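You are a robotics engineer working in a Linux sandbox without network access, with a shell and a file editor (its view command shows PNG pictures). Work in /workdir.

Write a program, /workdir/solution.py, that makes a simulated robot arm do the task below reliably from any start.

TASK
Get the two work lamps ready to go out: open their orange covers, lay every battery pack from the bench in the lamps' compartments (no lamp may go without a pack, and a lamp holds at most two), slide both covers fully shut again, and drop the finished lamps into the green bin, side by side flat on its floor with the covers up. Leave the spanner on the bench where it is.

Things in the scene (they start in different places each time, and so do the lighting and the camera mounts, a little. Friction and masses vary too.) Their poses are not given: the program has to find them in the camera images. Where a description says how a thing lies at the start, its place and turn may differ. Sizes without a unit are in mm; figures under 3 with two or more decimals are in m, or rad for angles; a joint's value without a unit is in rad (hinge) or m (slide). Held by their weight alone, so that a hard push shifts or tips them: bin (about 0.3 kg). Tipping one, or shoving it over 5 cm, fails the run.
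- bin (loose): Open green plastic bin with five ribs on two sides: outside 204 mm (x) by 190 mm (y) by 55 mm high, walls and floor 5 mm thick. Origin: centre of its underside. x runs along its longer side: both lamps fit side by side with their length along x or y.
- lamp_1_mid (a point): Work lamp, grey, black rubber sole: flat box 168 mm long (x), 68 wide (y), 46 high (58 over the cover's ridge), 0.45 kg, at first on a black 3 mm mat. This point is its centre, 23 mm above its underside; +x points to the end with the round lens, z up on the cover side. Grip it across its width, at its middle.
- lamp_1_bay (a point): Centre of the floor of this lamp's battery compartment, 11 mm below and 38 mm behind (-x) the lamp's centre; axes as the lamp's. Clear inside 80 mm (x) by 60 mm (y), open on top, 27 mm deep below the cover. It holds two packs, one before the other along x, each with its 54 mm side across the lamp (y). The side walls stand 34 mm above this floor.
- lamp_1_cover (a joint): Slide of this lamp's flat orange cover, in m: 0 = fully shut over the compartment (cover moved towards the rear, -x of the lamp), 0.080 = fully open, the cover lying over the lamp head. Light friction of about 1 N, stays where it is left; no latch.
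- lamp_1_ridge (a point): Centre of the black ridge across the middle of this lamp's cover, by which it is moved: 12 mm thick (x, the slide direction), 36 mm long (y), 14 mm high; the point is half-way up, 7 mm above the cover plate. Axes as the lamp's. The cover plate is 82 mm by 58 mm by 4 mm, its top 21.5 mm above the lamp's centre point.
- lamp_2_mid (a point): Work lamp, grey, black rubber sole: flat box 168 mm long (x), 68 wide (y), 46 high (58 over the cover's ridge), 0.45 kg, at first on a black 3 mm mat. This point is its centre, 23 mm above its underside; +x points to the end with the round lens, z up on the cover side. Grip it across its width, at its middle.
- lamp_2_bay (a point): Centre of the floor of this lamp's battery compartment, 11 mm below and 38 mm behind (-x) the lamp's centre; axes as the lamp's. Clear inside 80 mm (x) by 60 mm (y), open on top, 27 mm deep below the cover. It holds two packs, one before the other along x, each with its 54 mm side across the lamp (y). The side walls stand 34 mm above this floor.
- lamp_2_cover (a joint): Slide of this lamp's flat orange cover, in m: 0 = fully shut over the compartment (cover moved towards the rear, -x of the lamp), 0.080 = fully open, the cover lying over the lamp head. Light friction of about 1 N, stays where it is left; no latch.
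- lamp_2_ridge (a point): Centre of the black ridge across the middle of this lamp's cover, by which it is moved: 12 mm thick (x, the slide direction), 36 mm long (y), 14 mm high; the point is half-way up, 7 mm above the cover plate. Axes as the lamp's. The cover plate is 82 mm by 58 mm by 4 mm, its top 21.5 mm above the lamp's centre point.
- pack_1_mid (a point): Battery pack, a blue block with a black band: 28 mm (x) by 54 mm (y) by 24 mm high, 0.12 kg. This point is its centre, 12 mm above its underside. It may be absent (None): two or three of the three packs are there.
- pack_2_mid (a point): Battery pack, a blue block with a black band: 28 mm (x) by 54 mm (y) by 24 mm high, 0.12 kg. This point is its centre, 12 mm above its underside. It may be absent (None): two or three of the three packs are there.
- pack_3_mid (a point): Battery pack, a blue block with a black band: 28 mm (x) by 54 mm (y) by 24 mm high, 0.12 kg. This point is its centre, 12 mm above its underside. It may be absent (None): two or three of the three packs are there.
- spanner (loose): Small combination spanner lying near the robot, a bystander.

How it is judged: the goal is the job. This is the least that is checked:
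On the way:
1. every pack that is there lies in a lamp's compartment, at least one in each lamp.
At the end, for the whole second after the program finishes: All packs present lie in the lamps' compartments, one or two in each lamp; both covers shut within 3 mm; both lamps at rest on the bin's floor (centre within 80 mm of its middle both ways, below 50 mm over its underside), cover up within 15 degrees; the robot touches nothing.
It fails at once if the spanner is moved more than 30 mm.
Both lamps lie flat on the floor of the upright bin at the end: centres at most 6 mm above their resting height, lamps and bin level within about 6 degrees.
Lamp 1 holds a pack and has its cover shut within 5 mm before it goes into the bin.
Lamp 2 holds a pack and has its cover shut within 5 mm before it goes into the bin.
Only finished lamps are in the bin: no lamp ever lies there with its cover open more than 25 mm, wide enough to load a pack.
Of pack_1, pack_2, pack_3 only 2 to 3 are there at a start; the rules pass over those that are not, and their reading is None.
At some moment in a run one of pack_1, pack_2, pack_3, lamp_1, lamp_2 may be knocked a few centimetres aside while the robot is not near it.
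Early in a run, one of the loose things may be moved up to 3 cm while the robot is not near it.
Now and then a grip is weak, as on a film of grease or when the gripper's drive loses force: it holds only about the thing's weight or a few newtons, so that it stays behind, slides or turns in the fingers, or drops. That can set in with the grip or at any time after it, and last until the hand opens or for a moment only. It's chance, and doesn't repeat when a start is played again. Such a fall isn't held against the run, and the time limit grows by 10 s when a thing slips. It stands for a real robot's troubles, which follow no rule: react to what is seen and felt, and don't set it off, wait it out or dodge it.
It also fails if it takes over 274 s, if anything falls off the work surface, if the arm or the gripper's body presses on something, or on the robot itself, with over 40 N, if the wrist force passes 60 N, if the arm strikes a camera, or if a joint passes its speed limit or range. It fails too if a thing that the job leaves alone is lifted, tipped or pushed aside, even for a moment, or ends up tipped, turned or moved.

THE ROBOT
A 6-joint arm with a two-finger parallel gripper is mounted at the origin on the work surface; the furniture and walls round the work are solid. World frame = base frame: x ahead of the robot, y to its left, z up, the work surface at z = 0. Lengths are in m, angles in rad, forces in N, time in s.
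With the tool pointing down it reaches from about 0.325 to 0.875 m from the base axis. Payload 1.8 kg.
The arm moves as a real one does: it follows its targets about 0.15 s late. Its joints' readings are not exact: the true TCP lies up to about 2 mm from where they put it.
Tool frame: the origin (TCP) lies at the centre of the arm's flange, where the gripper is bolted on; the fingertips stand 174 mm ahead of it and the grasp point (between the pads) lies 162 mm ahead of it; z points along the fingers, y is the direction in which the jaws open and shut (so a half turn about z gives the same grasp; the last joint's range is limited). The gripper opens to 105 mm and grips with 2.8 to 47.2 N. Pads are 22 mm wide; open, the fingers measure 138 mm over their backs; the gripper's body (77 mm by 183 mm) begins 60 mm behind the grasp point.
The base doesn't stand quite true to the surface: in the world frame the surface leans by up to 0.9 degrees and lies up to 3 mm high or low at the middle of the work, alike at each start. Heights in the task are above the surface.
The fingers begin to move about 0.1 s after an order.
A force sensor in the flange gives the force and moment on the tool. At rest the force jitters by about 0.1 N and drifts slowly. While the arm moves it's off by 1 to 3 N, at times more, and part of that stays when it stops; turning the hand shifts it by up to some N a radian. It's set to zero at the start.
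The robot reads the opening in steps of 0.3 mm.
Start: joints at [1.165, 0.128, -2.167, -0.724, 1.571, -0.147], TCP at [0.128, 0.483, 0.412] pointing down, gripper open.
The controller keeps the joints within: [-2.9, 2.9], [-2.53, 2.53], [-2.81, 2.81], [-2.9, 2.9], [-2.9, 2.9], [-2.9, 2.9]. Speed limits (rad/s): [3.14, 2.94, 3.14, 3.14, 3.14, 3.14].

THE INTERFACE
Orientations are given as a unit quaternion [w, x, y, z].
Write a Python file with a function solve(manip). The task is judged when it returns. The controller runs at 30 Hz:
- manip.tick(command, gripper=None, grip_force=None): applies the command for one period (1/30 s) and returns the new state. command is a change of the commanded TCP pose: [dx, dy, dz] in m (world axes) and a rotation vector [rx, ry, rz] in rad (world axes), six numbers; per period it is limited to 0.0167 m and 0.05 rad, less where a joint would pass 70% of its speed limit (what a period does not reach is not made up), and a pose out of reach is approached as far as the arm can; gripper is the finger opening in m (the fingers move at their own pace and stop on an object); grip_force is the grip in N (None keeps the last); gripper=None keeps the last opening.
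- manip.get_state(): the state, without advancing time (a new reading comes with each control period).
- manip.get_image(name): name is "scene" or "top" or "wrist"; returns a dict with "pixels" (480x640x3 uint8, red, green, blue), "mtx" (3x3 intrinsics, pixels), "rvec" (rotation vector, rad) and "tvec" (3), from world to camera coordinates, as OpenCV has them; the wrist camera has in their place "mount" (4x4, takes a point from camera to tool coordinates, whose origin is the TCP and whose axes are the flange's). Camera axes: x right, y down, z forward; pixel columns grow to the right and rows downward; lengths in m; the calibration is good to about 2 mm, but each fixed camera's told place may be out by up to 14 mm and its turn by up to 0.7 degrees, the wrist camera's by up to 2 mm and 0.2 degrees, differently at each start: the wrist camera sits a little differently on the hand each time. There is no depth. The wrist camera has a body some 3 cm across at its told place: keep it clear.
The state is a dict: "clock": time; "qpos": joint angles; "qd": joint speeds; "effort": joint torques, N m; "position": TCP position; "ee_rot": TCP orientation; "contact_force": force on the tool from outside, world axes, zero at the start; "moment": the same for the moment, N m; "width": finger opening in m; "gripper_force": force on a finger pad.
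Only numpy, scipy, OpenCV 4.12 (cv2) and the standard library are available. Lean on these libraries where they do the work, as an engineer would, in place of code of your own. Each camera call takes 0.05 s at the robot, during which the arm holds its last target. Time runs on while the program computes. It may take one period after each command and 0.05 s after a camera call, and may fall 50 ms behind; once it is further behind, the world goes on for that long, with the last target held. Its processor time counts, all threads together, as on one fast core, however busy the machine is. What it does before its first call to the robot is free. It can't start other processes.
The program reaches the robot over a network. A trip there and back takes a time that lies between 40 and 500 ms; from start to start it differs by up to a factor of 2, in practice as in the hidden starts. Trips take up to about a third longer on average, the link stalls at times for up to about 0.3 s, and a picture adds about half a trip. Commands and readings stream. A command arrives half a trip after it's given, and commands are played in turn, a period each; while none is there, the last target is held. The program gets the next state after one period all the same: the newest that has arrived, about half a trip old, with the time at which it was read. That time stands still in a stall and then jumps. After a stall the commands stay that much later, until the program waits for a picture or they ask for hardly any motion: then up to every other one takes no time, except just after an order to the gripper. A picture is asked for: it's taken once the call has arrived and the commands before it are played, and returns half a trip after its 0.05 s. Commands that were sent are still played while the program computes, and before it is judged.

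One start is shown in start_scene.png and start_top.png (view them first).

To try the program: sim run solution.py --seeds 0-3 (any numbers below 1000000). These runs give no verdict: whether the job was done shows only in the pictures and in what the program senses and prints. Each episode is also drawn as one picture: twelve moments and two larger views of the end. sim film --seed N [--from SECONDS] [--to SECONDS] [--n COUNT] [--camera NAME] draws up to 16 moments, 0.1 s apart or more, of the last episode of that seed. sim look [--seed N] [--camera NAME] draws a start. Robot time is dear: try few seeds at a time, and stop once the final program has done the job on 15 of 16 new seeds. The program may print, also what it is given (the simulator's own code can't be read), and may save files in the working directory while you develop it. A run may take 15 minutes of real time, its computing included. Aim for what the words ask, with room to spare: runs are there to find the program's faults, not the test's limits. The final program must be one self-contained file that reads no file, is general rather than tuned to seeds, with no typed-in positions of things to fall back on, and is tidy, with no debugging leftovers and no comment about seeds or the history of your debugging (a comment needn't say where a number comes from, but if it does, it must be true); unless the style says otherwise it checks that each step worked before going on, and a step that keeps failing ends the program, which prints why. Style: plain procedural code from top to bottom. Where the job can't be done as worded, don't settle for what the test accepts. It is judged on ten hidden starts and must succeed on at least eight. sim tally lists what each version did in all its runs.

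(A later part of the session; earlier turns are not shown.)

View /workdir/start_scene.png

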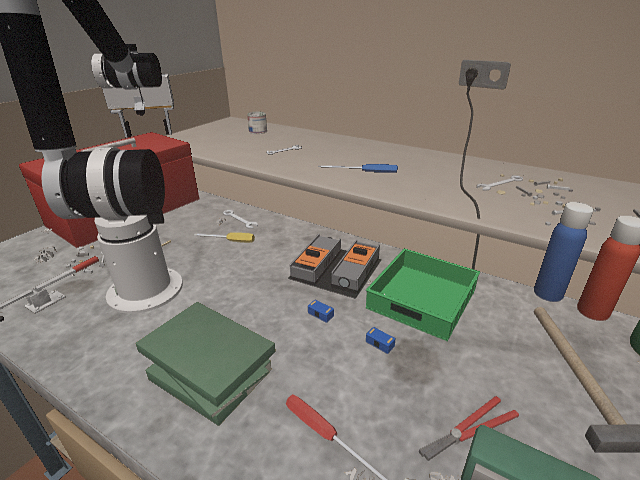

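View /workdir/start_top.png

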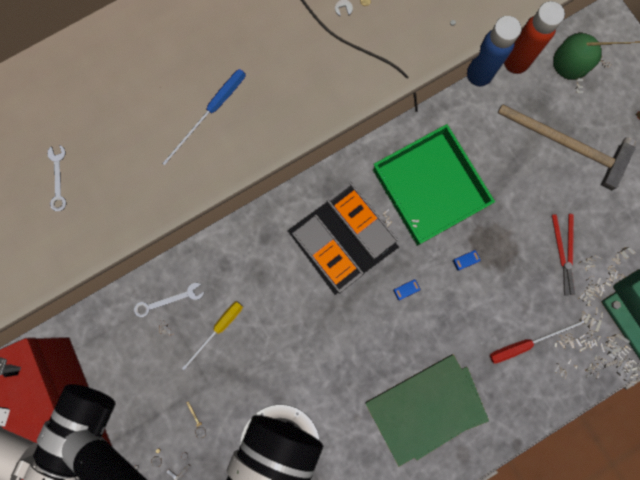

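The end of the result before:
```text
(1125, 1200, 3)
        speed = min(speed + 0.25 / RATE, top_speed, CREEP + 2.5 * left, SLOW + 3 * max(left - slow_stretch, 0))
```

```bash
cd /workdir && cat > ends.py <<'E'
import cv2,sys,glob,numpy as np
ims=[]
for s in sys.argv[1:]:
    f=sorted(glob.glob(f'pics/film_*_{s}.png'),key=lambda f:int(f.split('_')[1]))[-1]
    im=cv2.resize(cv2.imread(f)[675:],(960,360),interpolation=cv2.INTER_AREA)
    cv2.putText(im,s,(10,340),0,1,(0,255,255),2);ims.append(im)
while len(ims)%2: ims.append(ims[0]*0)
cv2.imwrite('m.png',np.vstack([np.hstack(ims[i:i+2]) for i in range(0,len(ims),2)]))
E
python3 ends.py 200 201 202 203 204 205 206 207
```

View /workdir/m.png

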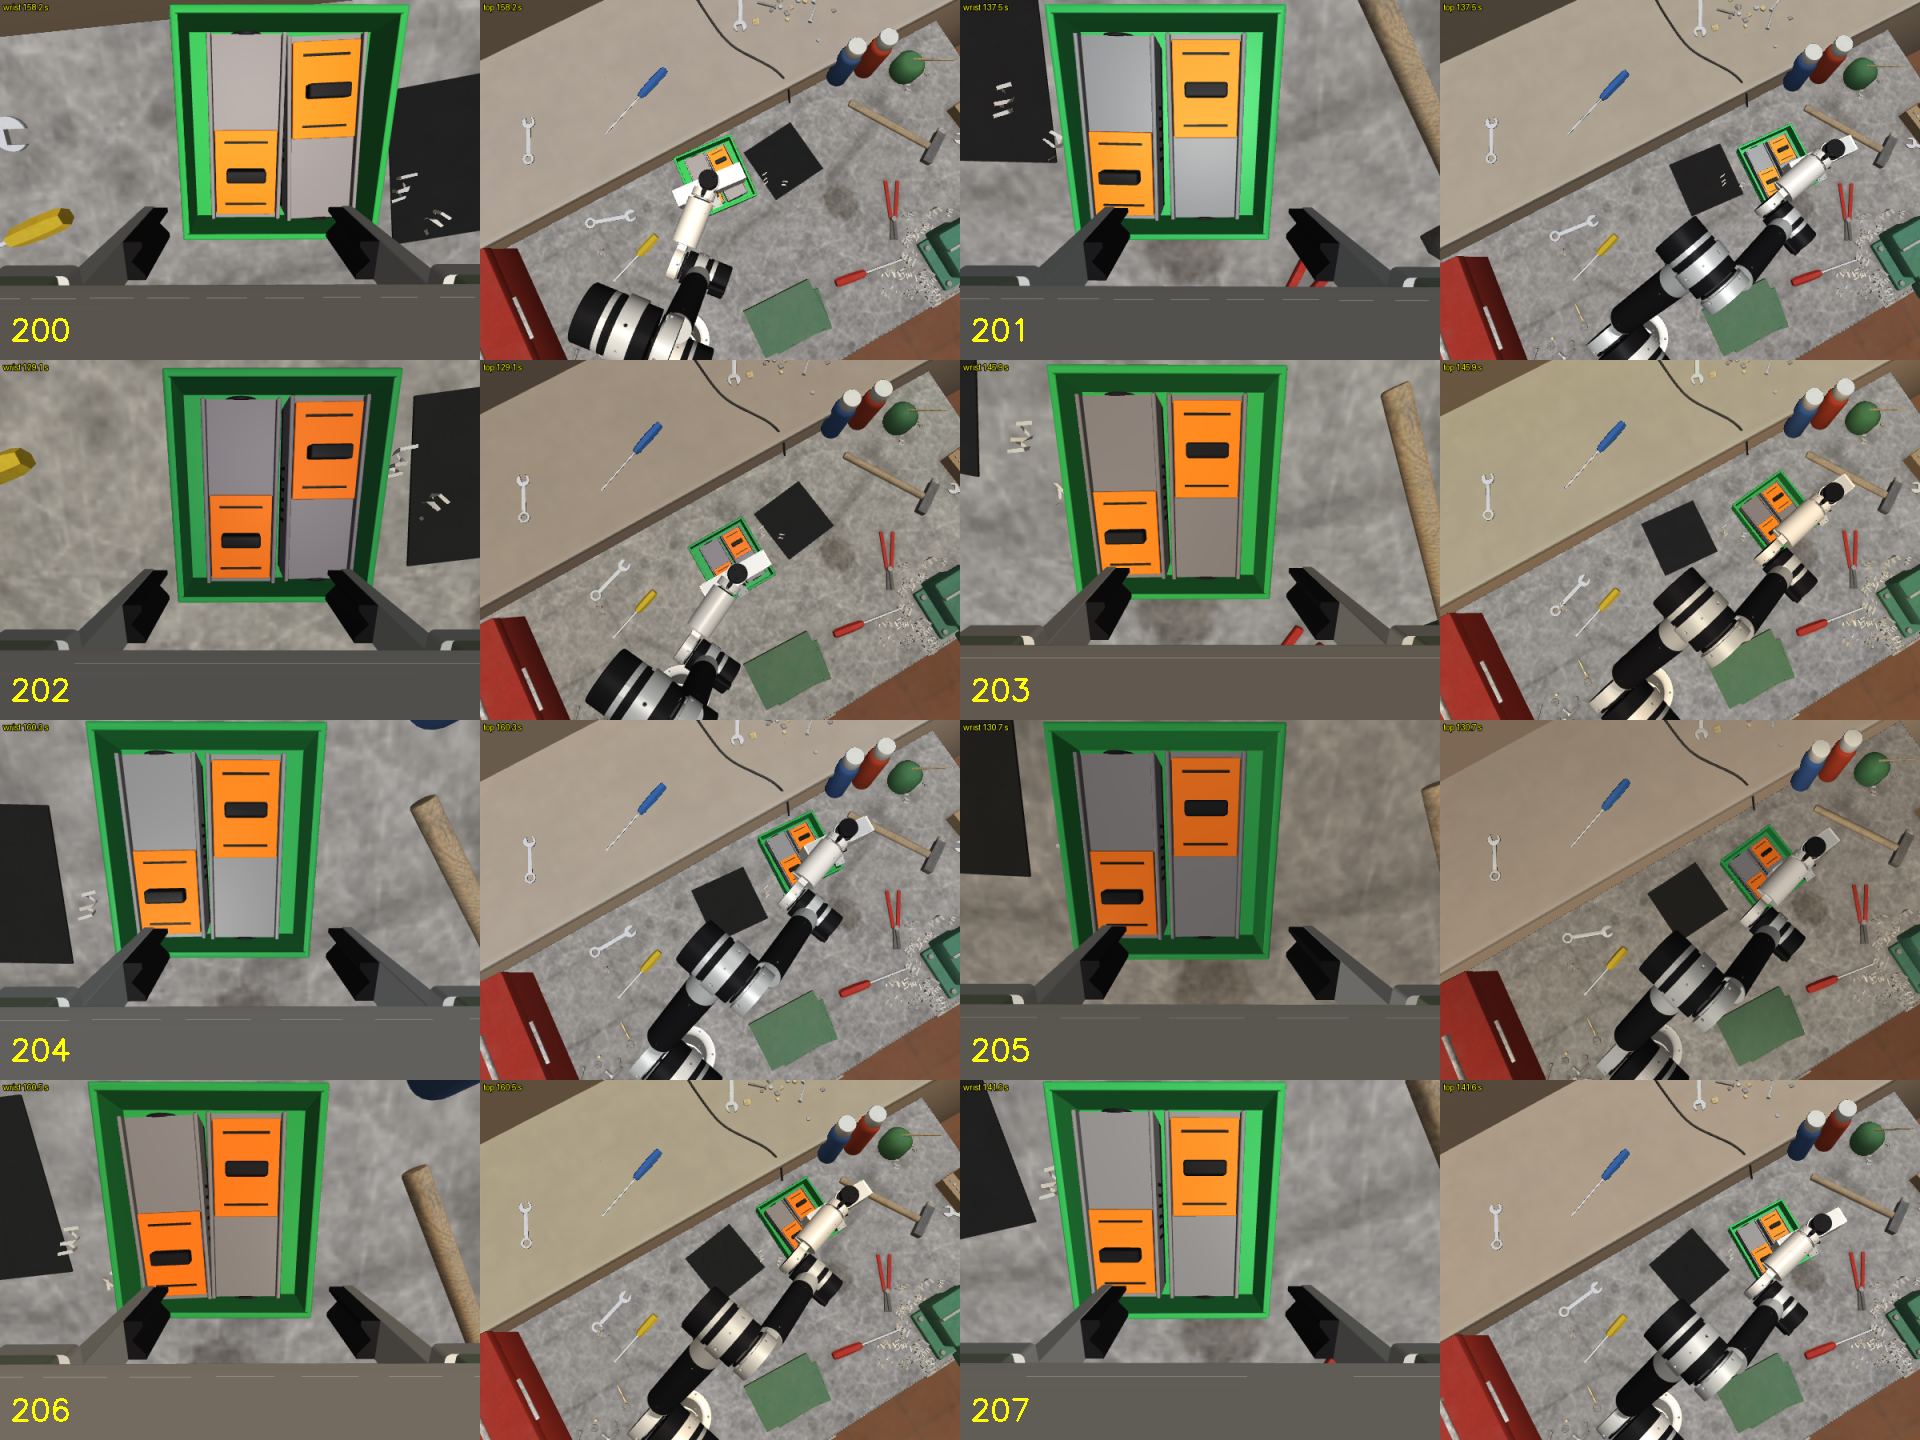

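```bash
cd /workdir && sim run solution.py --seeds 208-215 > f2.txt; grep -v -E "is shut|is open|drawn|printed" f2.txt; python3 ends.py 208 209 210 211 212 213 214 215
```

View /workdir/m.png

```text
seed 208: ran (115.71 s, 0.66 s of it while the program computed)
  peaks (forces smoothed over 0.04 s; joint_speed as a share of its limit): {'wrist_N': 8.06, 'joint_speed': 0.48}
       0.1 s  found the bin, two lamps and 2 packs
      42.4 s  lamp 1 holds 1
      62.8 s  lamp 2 holds 1
     114.4 s  done: both lamps lie in the bin, loaded and shut
seed 209: ran (157.02 s, 1.07 s of it while the program computed)
  peaks (forces smoothed over 0.04 s; joint_speed as a share of its limit): {'wrist_N': 9.97, 'joint_speed': 0.48}
       0.1 s  found the bin, two lamps and 3 packs
      43.7 s  lamp 1 holds 1
      60.8 s  lamp 2 holds 1
      77.4 s  moving a pack to where it can be gripped better
     101.6 s  lamp 1 holds 2
     155.7 s  done: both lamps lie in the bin, loaded and shut
seed 210: ran (81.17 s, 1.07 s of it while the program computed)
  peaks (forces smoothed over 0.04 s; joint_speed as a share of its limit): {'wrist_N': 6.6, 'joint_speed': 0.47}
       0.1 s  found the bin, two lamps and 3 packs
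      45.0 s  lamp 1 holds 1
      61.9 s  lamp 2 holds 1
      72.9 s  a pack is not where it was
      79.7 s  stopping: a pack lies where the fingers can neither grip nor push it
seed 211: ran (175.2 s, 1.53 s of it while the program computed)
  peaks (forces smoothed over 0.04 s; joint_speed as a share of its limit): {'wrist_N': 9.15, 'joint_speed': 0.48}
       0.1 s  found the bin, two lamps and 3 packs
      34.0 s  the grip on the pack did not hold
      52.0 s  lamp 1 holds 1
      61.6 s  lamp 2 has moved
      70.3 s  lamp 2 holds 1
      85.6 s  moving a pack to where it can be gripped better
     109.7 s  lamp 1 holds 2
     130.9 s  moving lamp 2 aside
     173.9 s  done: both lamps lie in the bin, loaded and shut
seed 212: ran (131.72 s, 0.72 s of it while the program computed)
  peaks (forces smoothed over 0.04 s; joint_speed as a share of its limit): {'wrist_N': 20.62, 'joint_speed': 0.47}
       0.1 s  found the bin, two lamps and 2 packs
      44.1 s  lamp 1 holds 1
      52.3 s  moving a pack to where it can be gripped better
      76.8 s  lamp 2 holds 1
     130.4 s  done: both lamps lie in the bin, loaded and shut
seed 213: ran (181.61 s, 1.33 s of it while the program computed)
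  peaks (forces smoothed over 0.04 s; joint_speed as a share of its limit): {'wrist_N': 22.73, 'joint_speed': 0.48}
       0.2 s  found the bin, two lamps and 3 packs
      46.3 s  lamp 1 holds 1
      64.2 s  lamp 2 holds 1
      80.2 s  moving a pack to where it can be gripped better
      95.6 s  the grip on the pack did not hold
     112.9 s  lamp 1 holds 2
     157.0 s  lamp 1 slipped as it was lifted
     180.2 s  done: both lamps lie in the bin, loaded and shut
seed 214: ran (183.65 s, 1.52 s of it while the program computed)
  peaks (forces smoothed over 0.04 s; joint_speed as a share of its limit): {'wrist_N': 8.5, 'joint_speed': 0.48}
       0.1 s  found the bin, two lamps and 3 packs
      46.3 s  lamp 1 holds 1
      56.4 s  lamp 2 has moved
      65.4 s  lamp 2 holds 1
      80.5 s  moving a pack to where it can be gripped better
     104.0 s  lamp 1 holds 2
     125.5 s  moving lamp 2 aside
     158.8 s  lamp 1 slipped as it was lifted
     182.3 s  done: both lamps lie in the bin, loaded and shut
seed 215: ran (160.07 s, 1.41 s of it while the program computed)
  peaks (forces smoothed over 0.04 s; joint_speed as a share of its limit): {'wrist_N': 9.19, 'joint_speed': 0.48}
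       0.1 s  found the bin, two lamps and 3 packs
      31.9 s  the grip on the pack did not hold
      48.8 s  lamp 1 holds 1
      66.1 s  lamp 2 holds 1
      82.3 s  moving a pack to where it can be gripped better
     106.3 s  lamp 1 holds 2
     158.7 s  done: both lamps lie in the bin, loaded and shut
8 run
```

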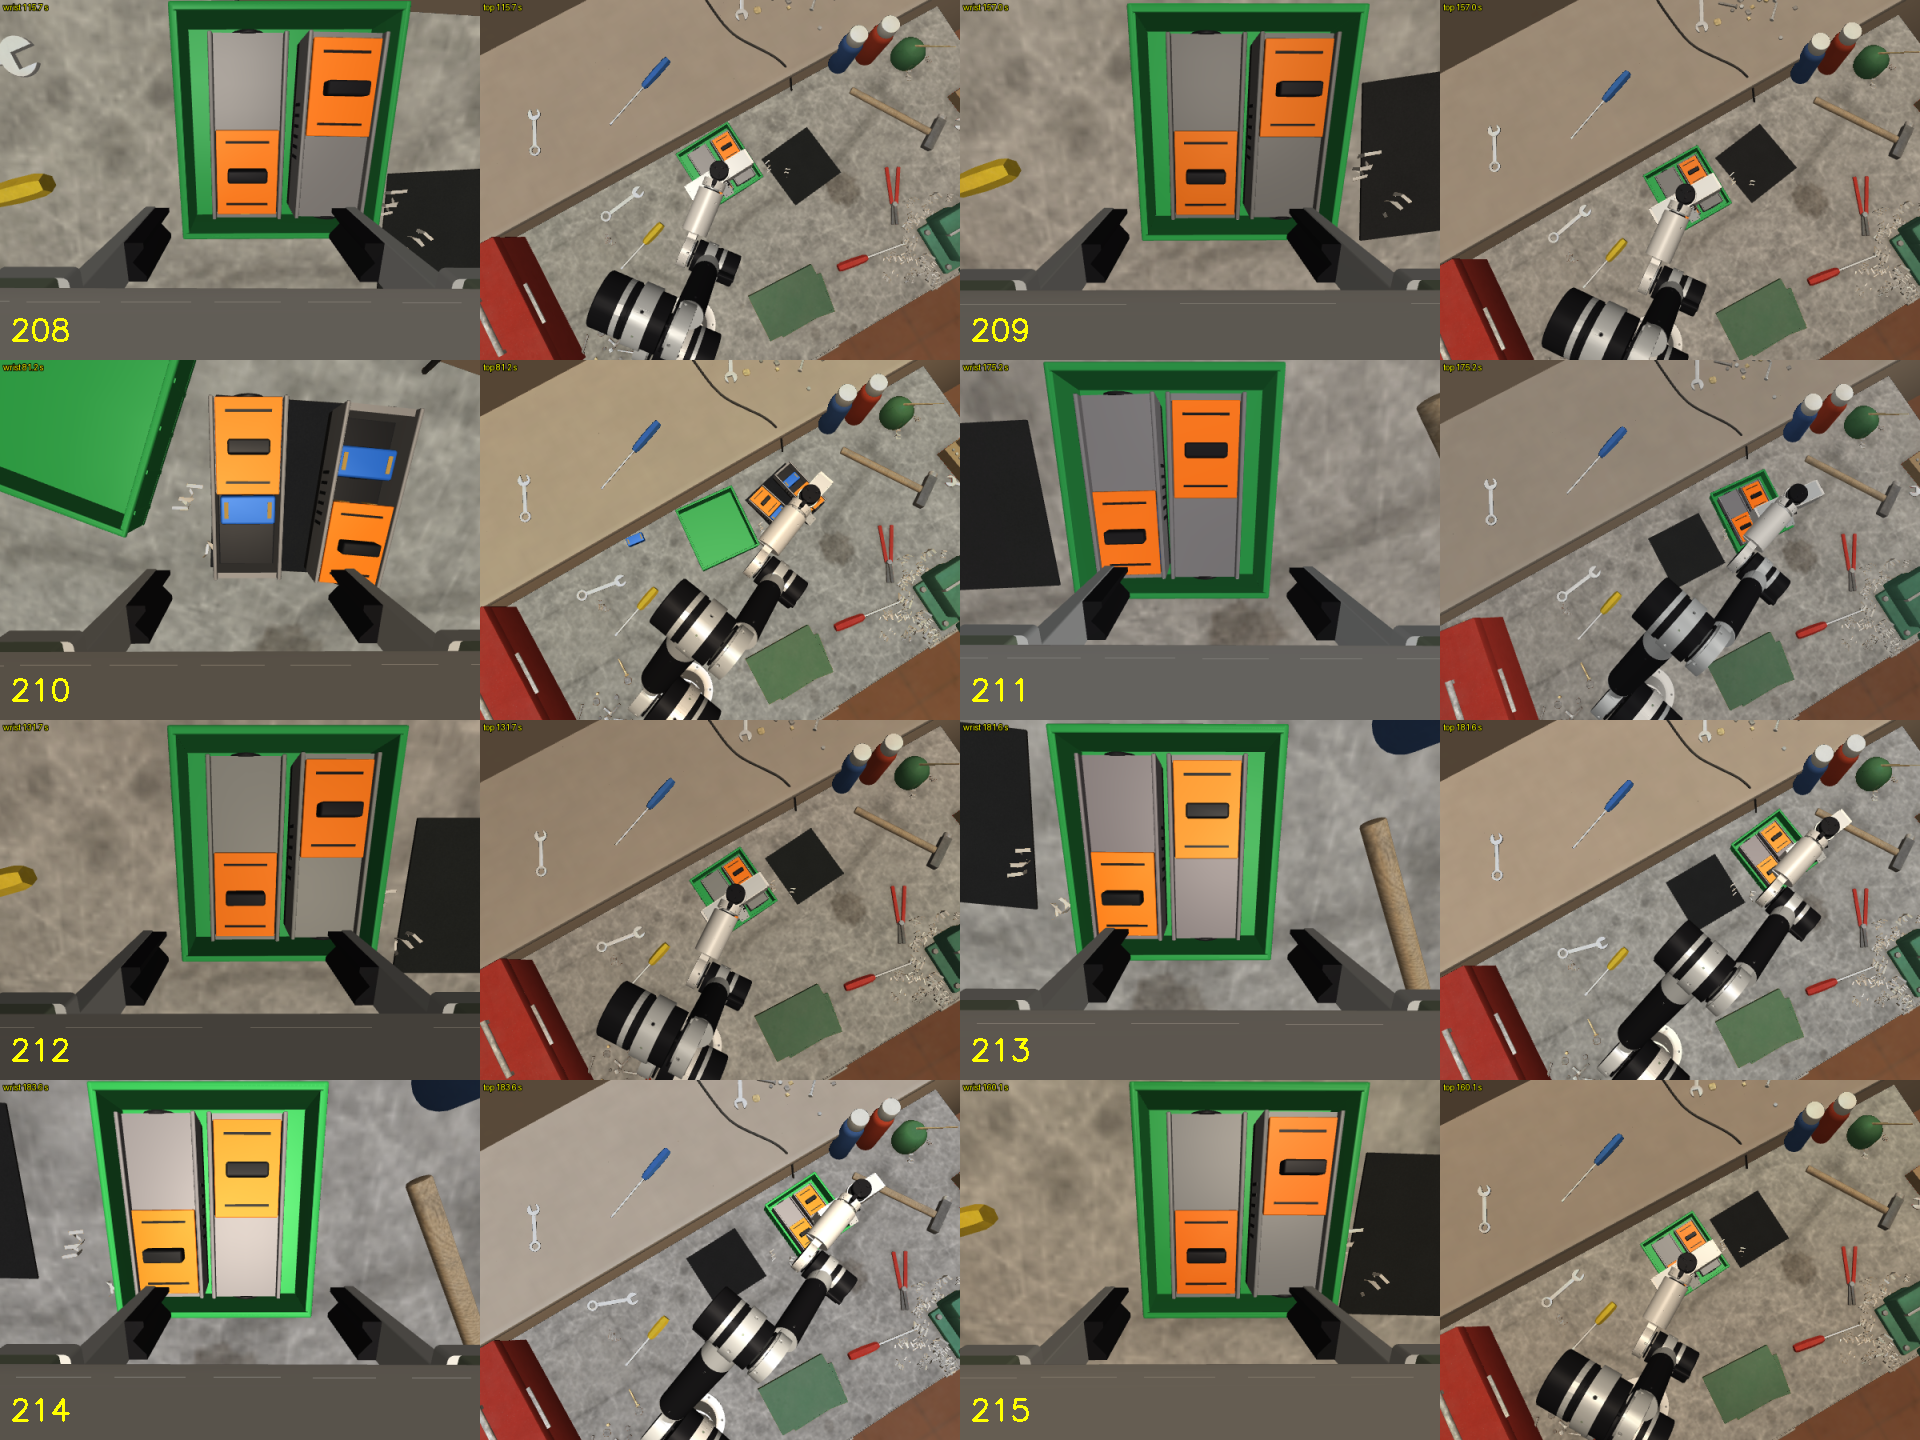

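```bash
cd /workdir && for s in $(seq 200 215); do sim film --seed $s --n 2 --camera top | tail -1; done; sim film --seed 210 --n 12 --camera top | tail -1; sim tally | tail -15
```

```text
picture: /workdir/pics/part_4_200.png
picture: /workdir/pics/part_5_201.png
picture: /workdir/pics/part_6_202.png
picture: /workdir/pics/part_7_203.png
picture: /workdir/pics/part_8_204.png
picture: /workdir/pics/part_9_205.png
picture: /workdir/pics/part_10_206.png
picture: /workdir/pics/part_11_207.png
picture: /workdir/pics/part_12_208.png
picture: /workdir/pics/part_13_209.png
picture: /workdir/pics/part_14_210.png
picture: /workdir/pics/part_15_211.png
picture: /workdir/pics/part_16_212.png
picture: /workdir/pics/part_17_213.png
picture: /workdir/pics/part_18_214.png
picture: /workdir/pics/part_19_215.png
picture: /workdir/pics/part_20_210.png
version 1, probe0.py: 1 runs, on seeds 2; peak wrist force 1 N, highest fall 0 mm, largest shift of a thing to be left alone 0 mm
version 2, probe1.py: 1 runs, on seeds 2; peak wrist force 2 N, highest fall 0 mm, largest shift of a thing to be left alone 0 mm
version 3, probe2.py: 1 runs, on seeds 2; peak wrist force 42 N, highest fall 0 mm, largest shift of a thing to be left alone 0 mm
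version 4, dev.py: 1 runs, on seeds 2; peak wrist force 24 N, highest fall 0 mm, largest shift of a thing to be left alone 0 mm
version 5, dev.py: 1 runs, on seeds 2; peak wrist force 10 N, highest fall 7 mm, largest shift of a thing to be left alone 0 mm
version 6, dev.py: 4 runs, on seeds 0-1,10,20; peak wrist force 17 N, highest fall 9 mm, largest shift of a thing to be left alone 0 mm
version 7, dev.py: 12 runs, on seeds 0-1,10,20,100-107; peak wrist force 65 N, highest fall 14 mm, largest shift of a thing to be left alone 0 mm
version 8, drop.py: 8 runs, on seeds 0,3-9; peak wrist force 14 N, highest fall 57 mm, largest shift of a thing to be left alone 0 mm
version 9, probe3.py: 1 runs, on seeds 4; peak wrist force 13 N, highest fall 3 mm, largest shift of a thing to be left alone 0 mm
version 10, solution.py as it stands: 16 runs, on seeds 200-215; peak wrist force 23 N, highest fall 11 mm, largest shift of a thing to be left alone 0 mm
```

```bash
cd /workdir && python3 - <<'E'
import cv2,numpy as np
ims=[cv2.imread(f'pics/part_{i+4}_{200+i}.png') for i in range(16)]
print(ims[0].shape)
out=[]
for i,im in enumerate(ims):
    h,w=im.shape[:2]
    a,b=im[:,:w//2],im[:,w//2:]
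    o=cv2.resize(cv2.addWeighted(a,.5,b,.5,0),(480,360));cv2.putText(o,str(200+i),(10,60),0,1,(0,255,255),2);out.append(o)
cv2.imwrite('m.png',np.vstack([np.hstack(out[i:i+4]) for i in range(0,16,4)]))
E
```

View /workdir/m.png

View /workdir/pics/part_20_210.png

```text
(450, 1200, 3)
```

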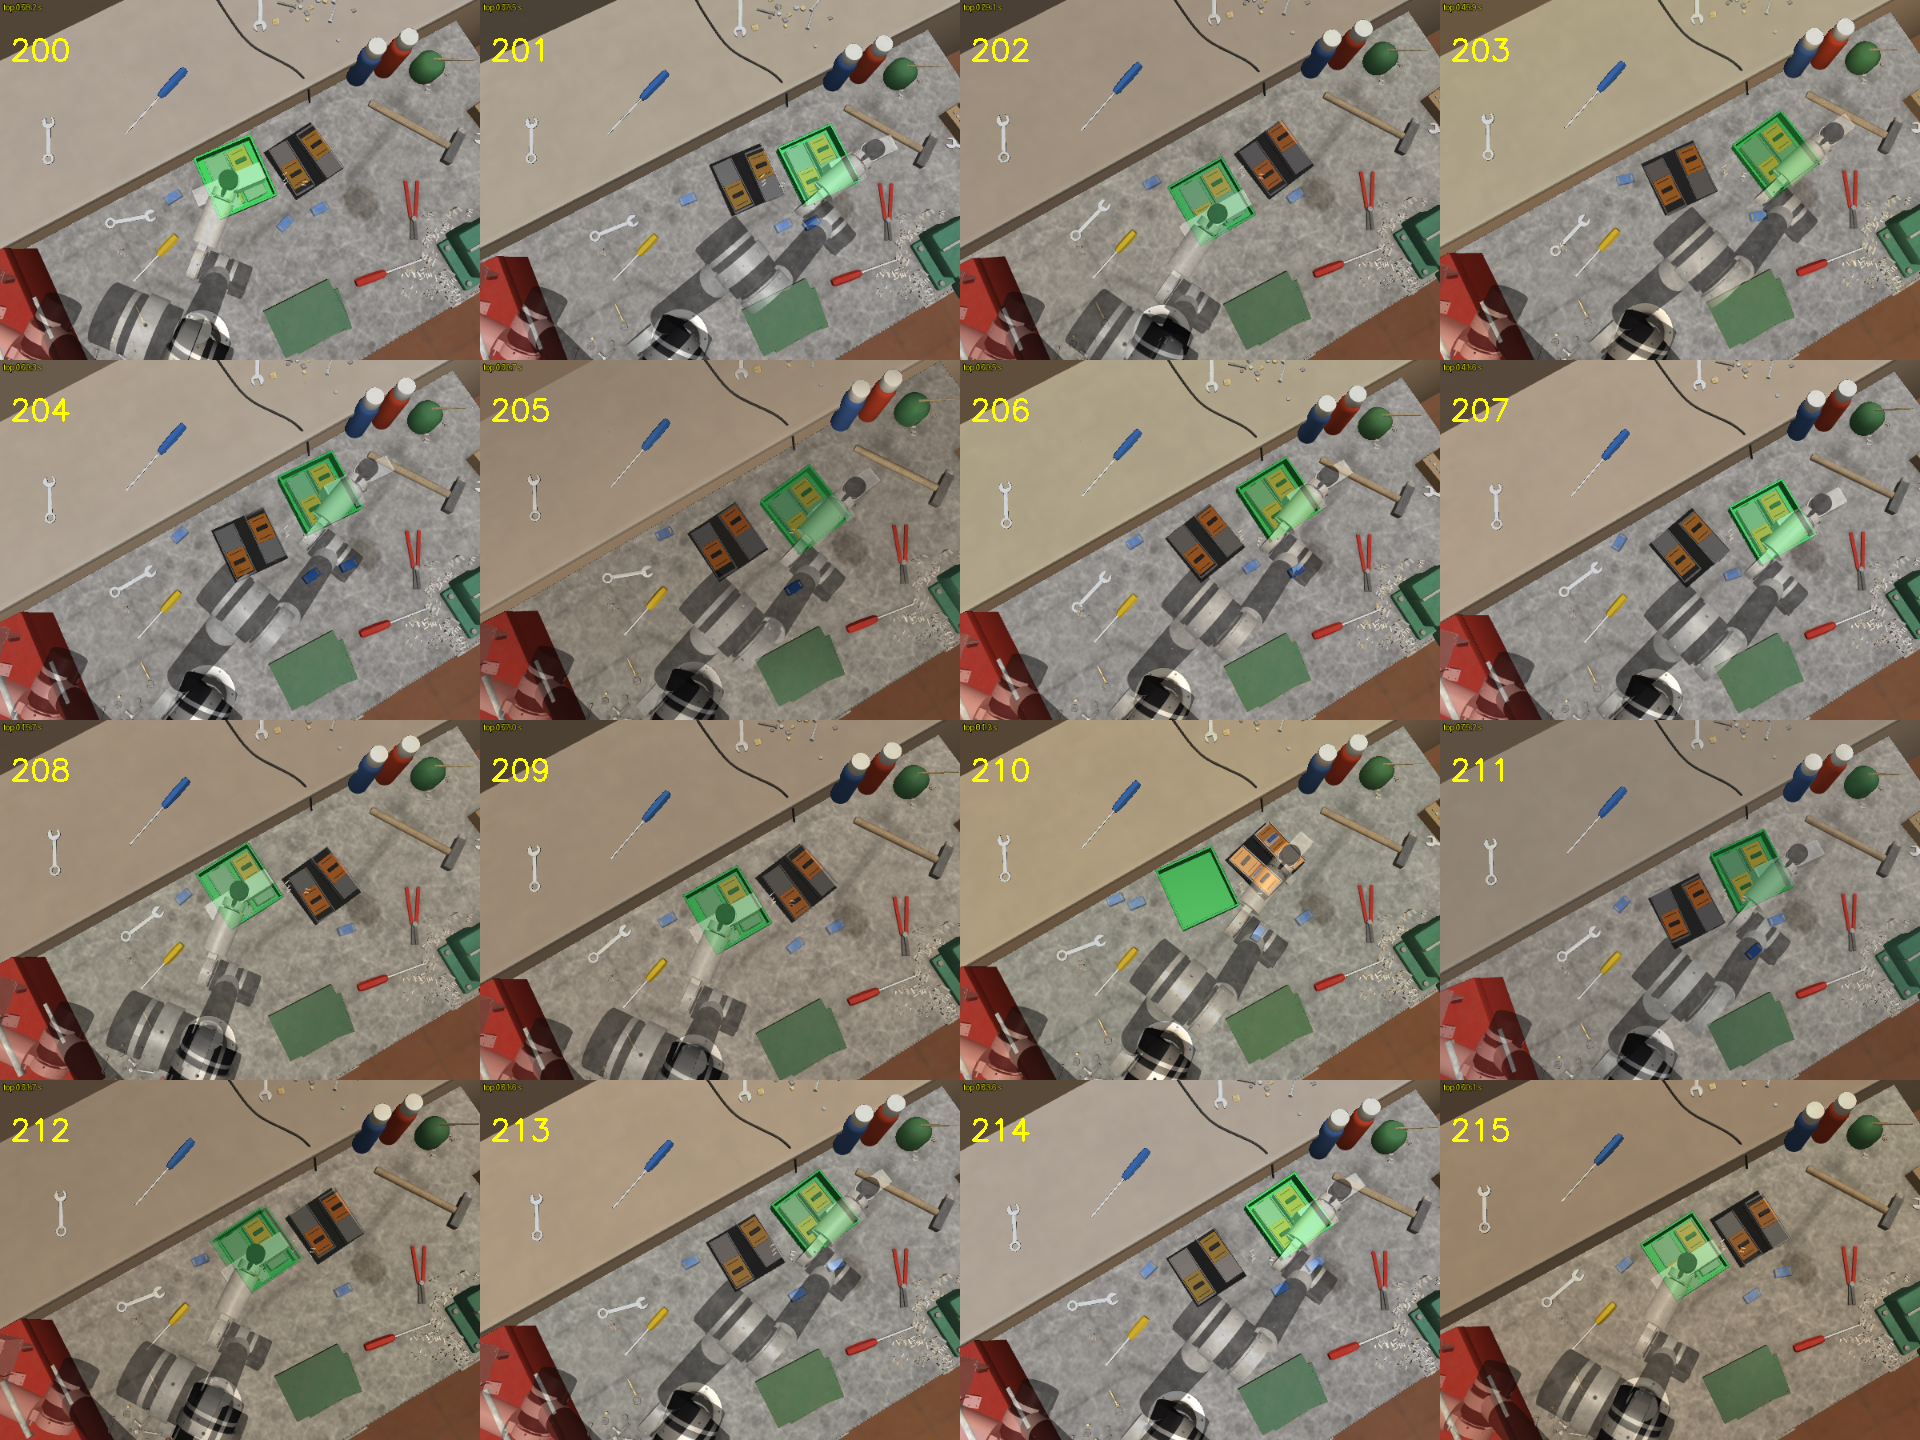

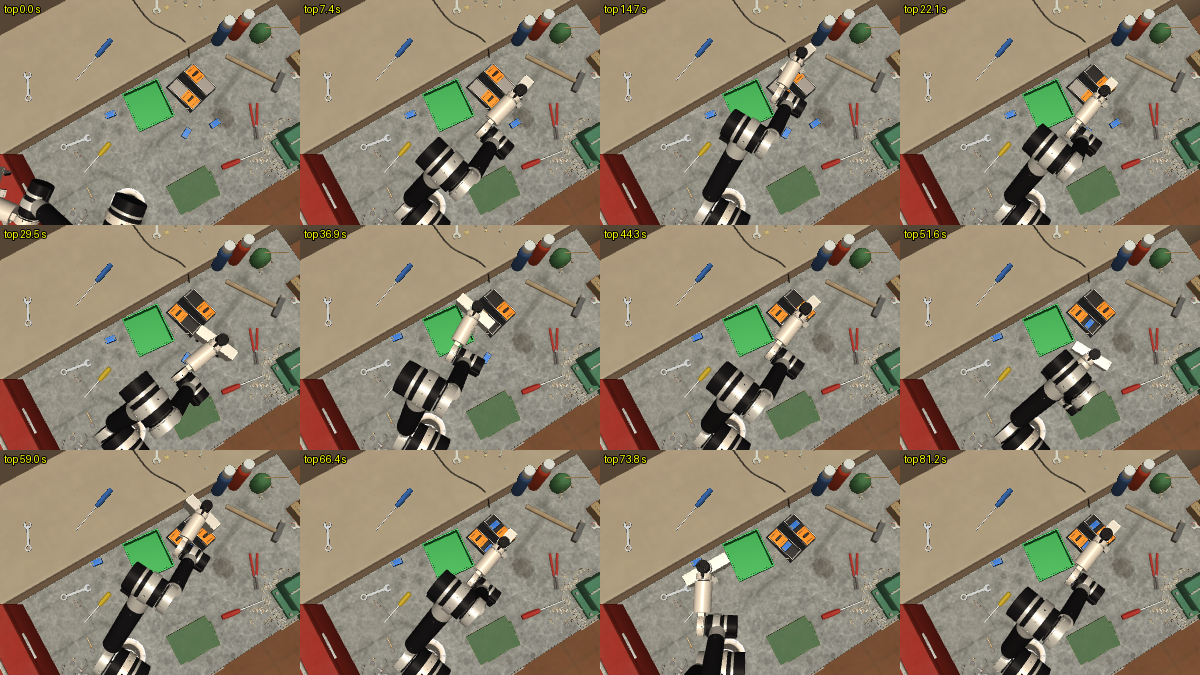

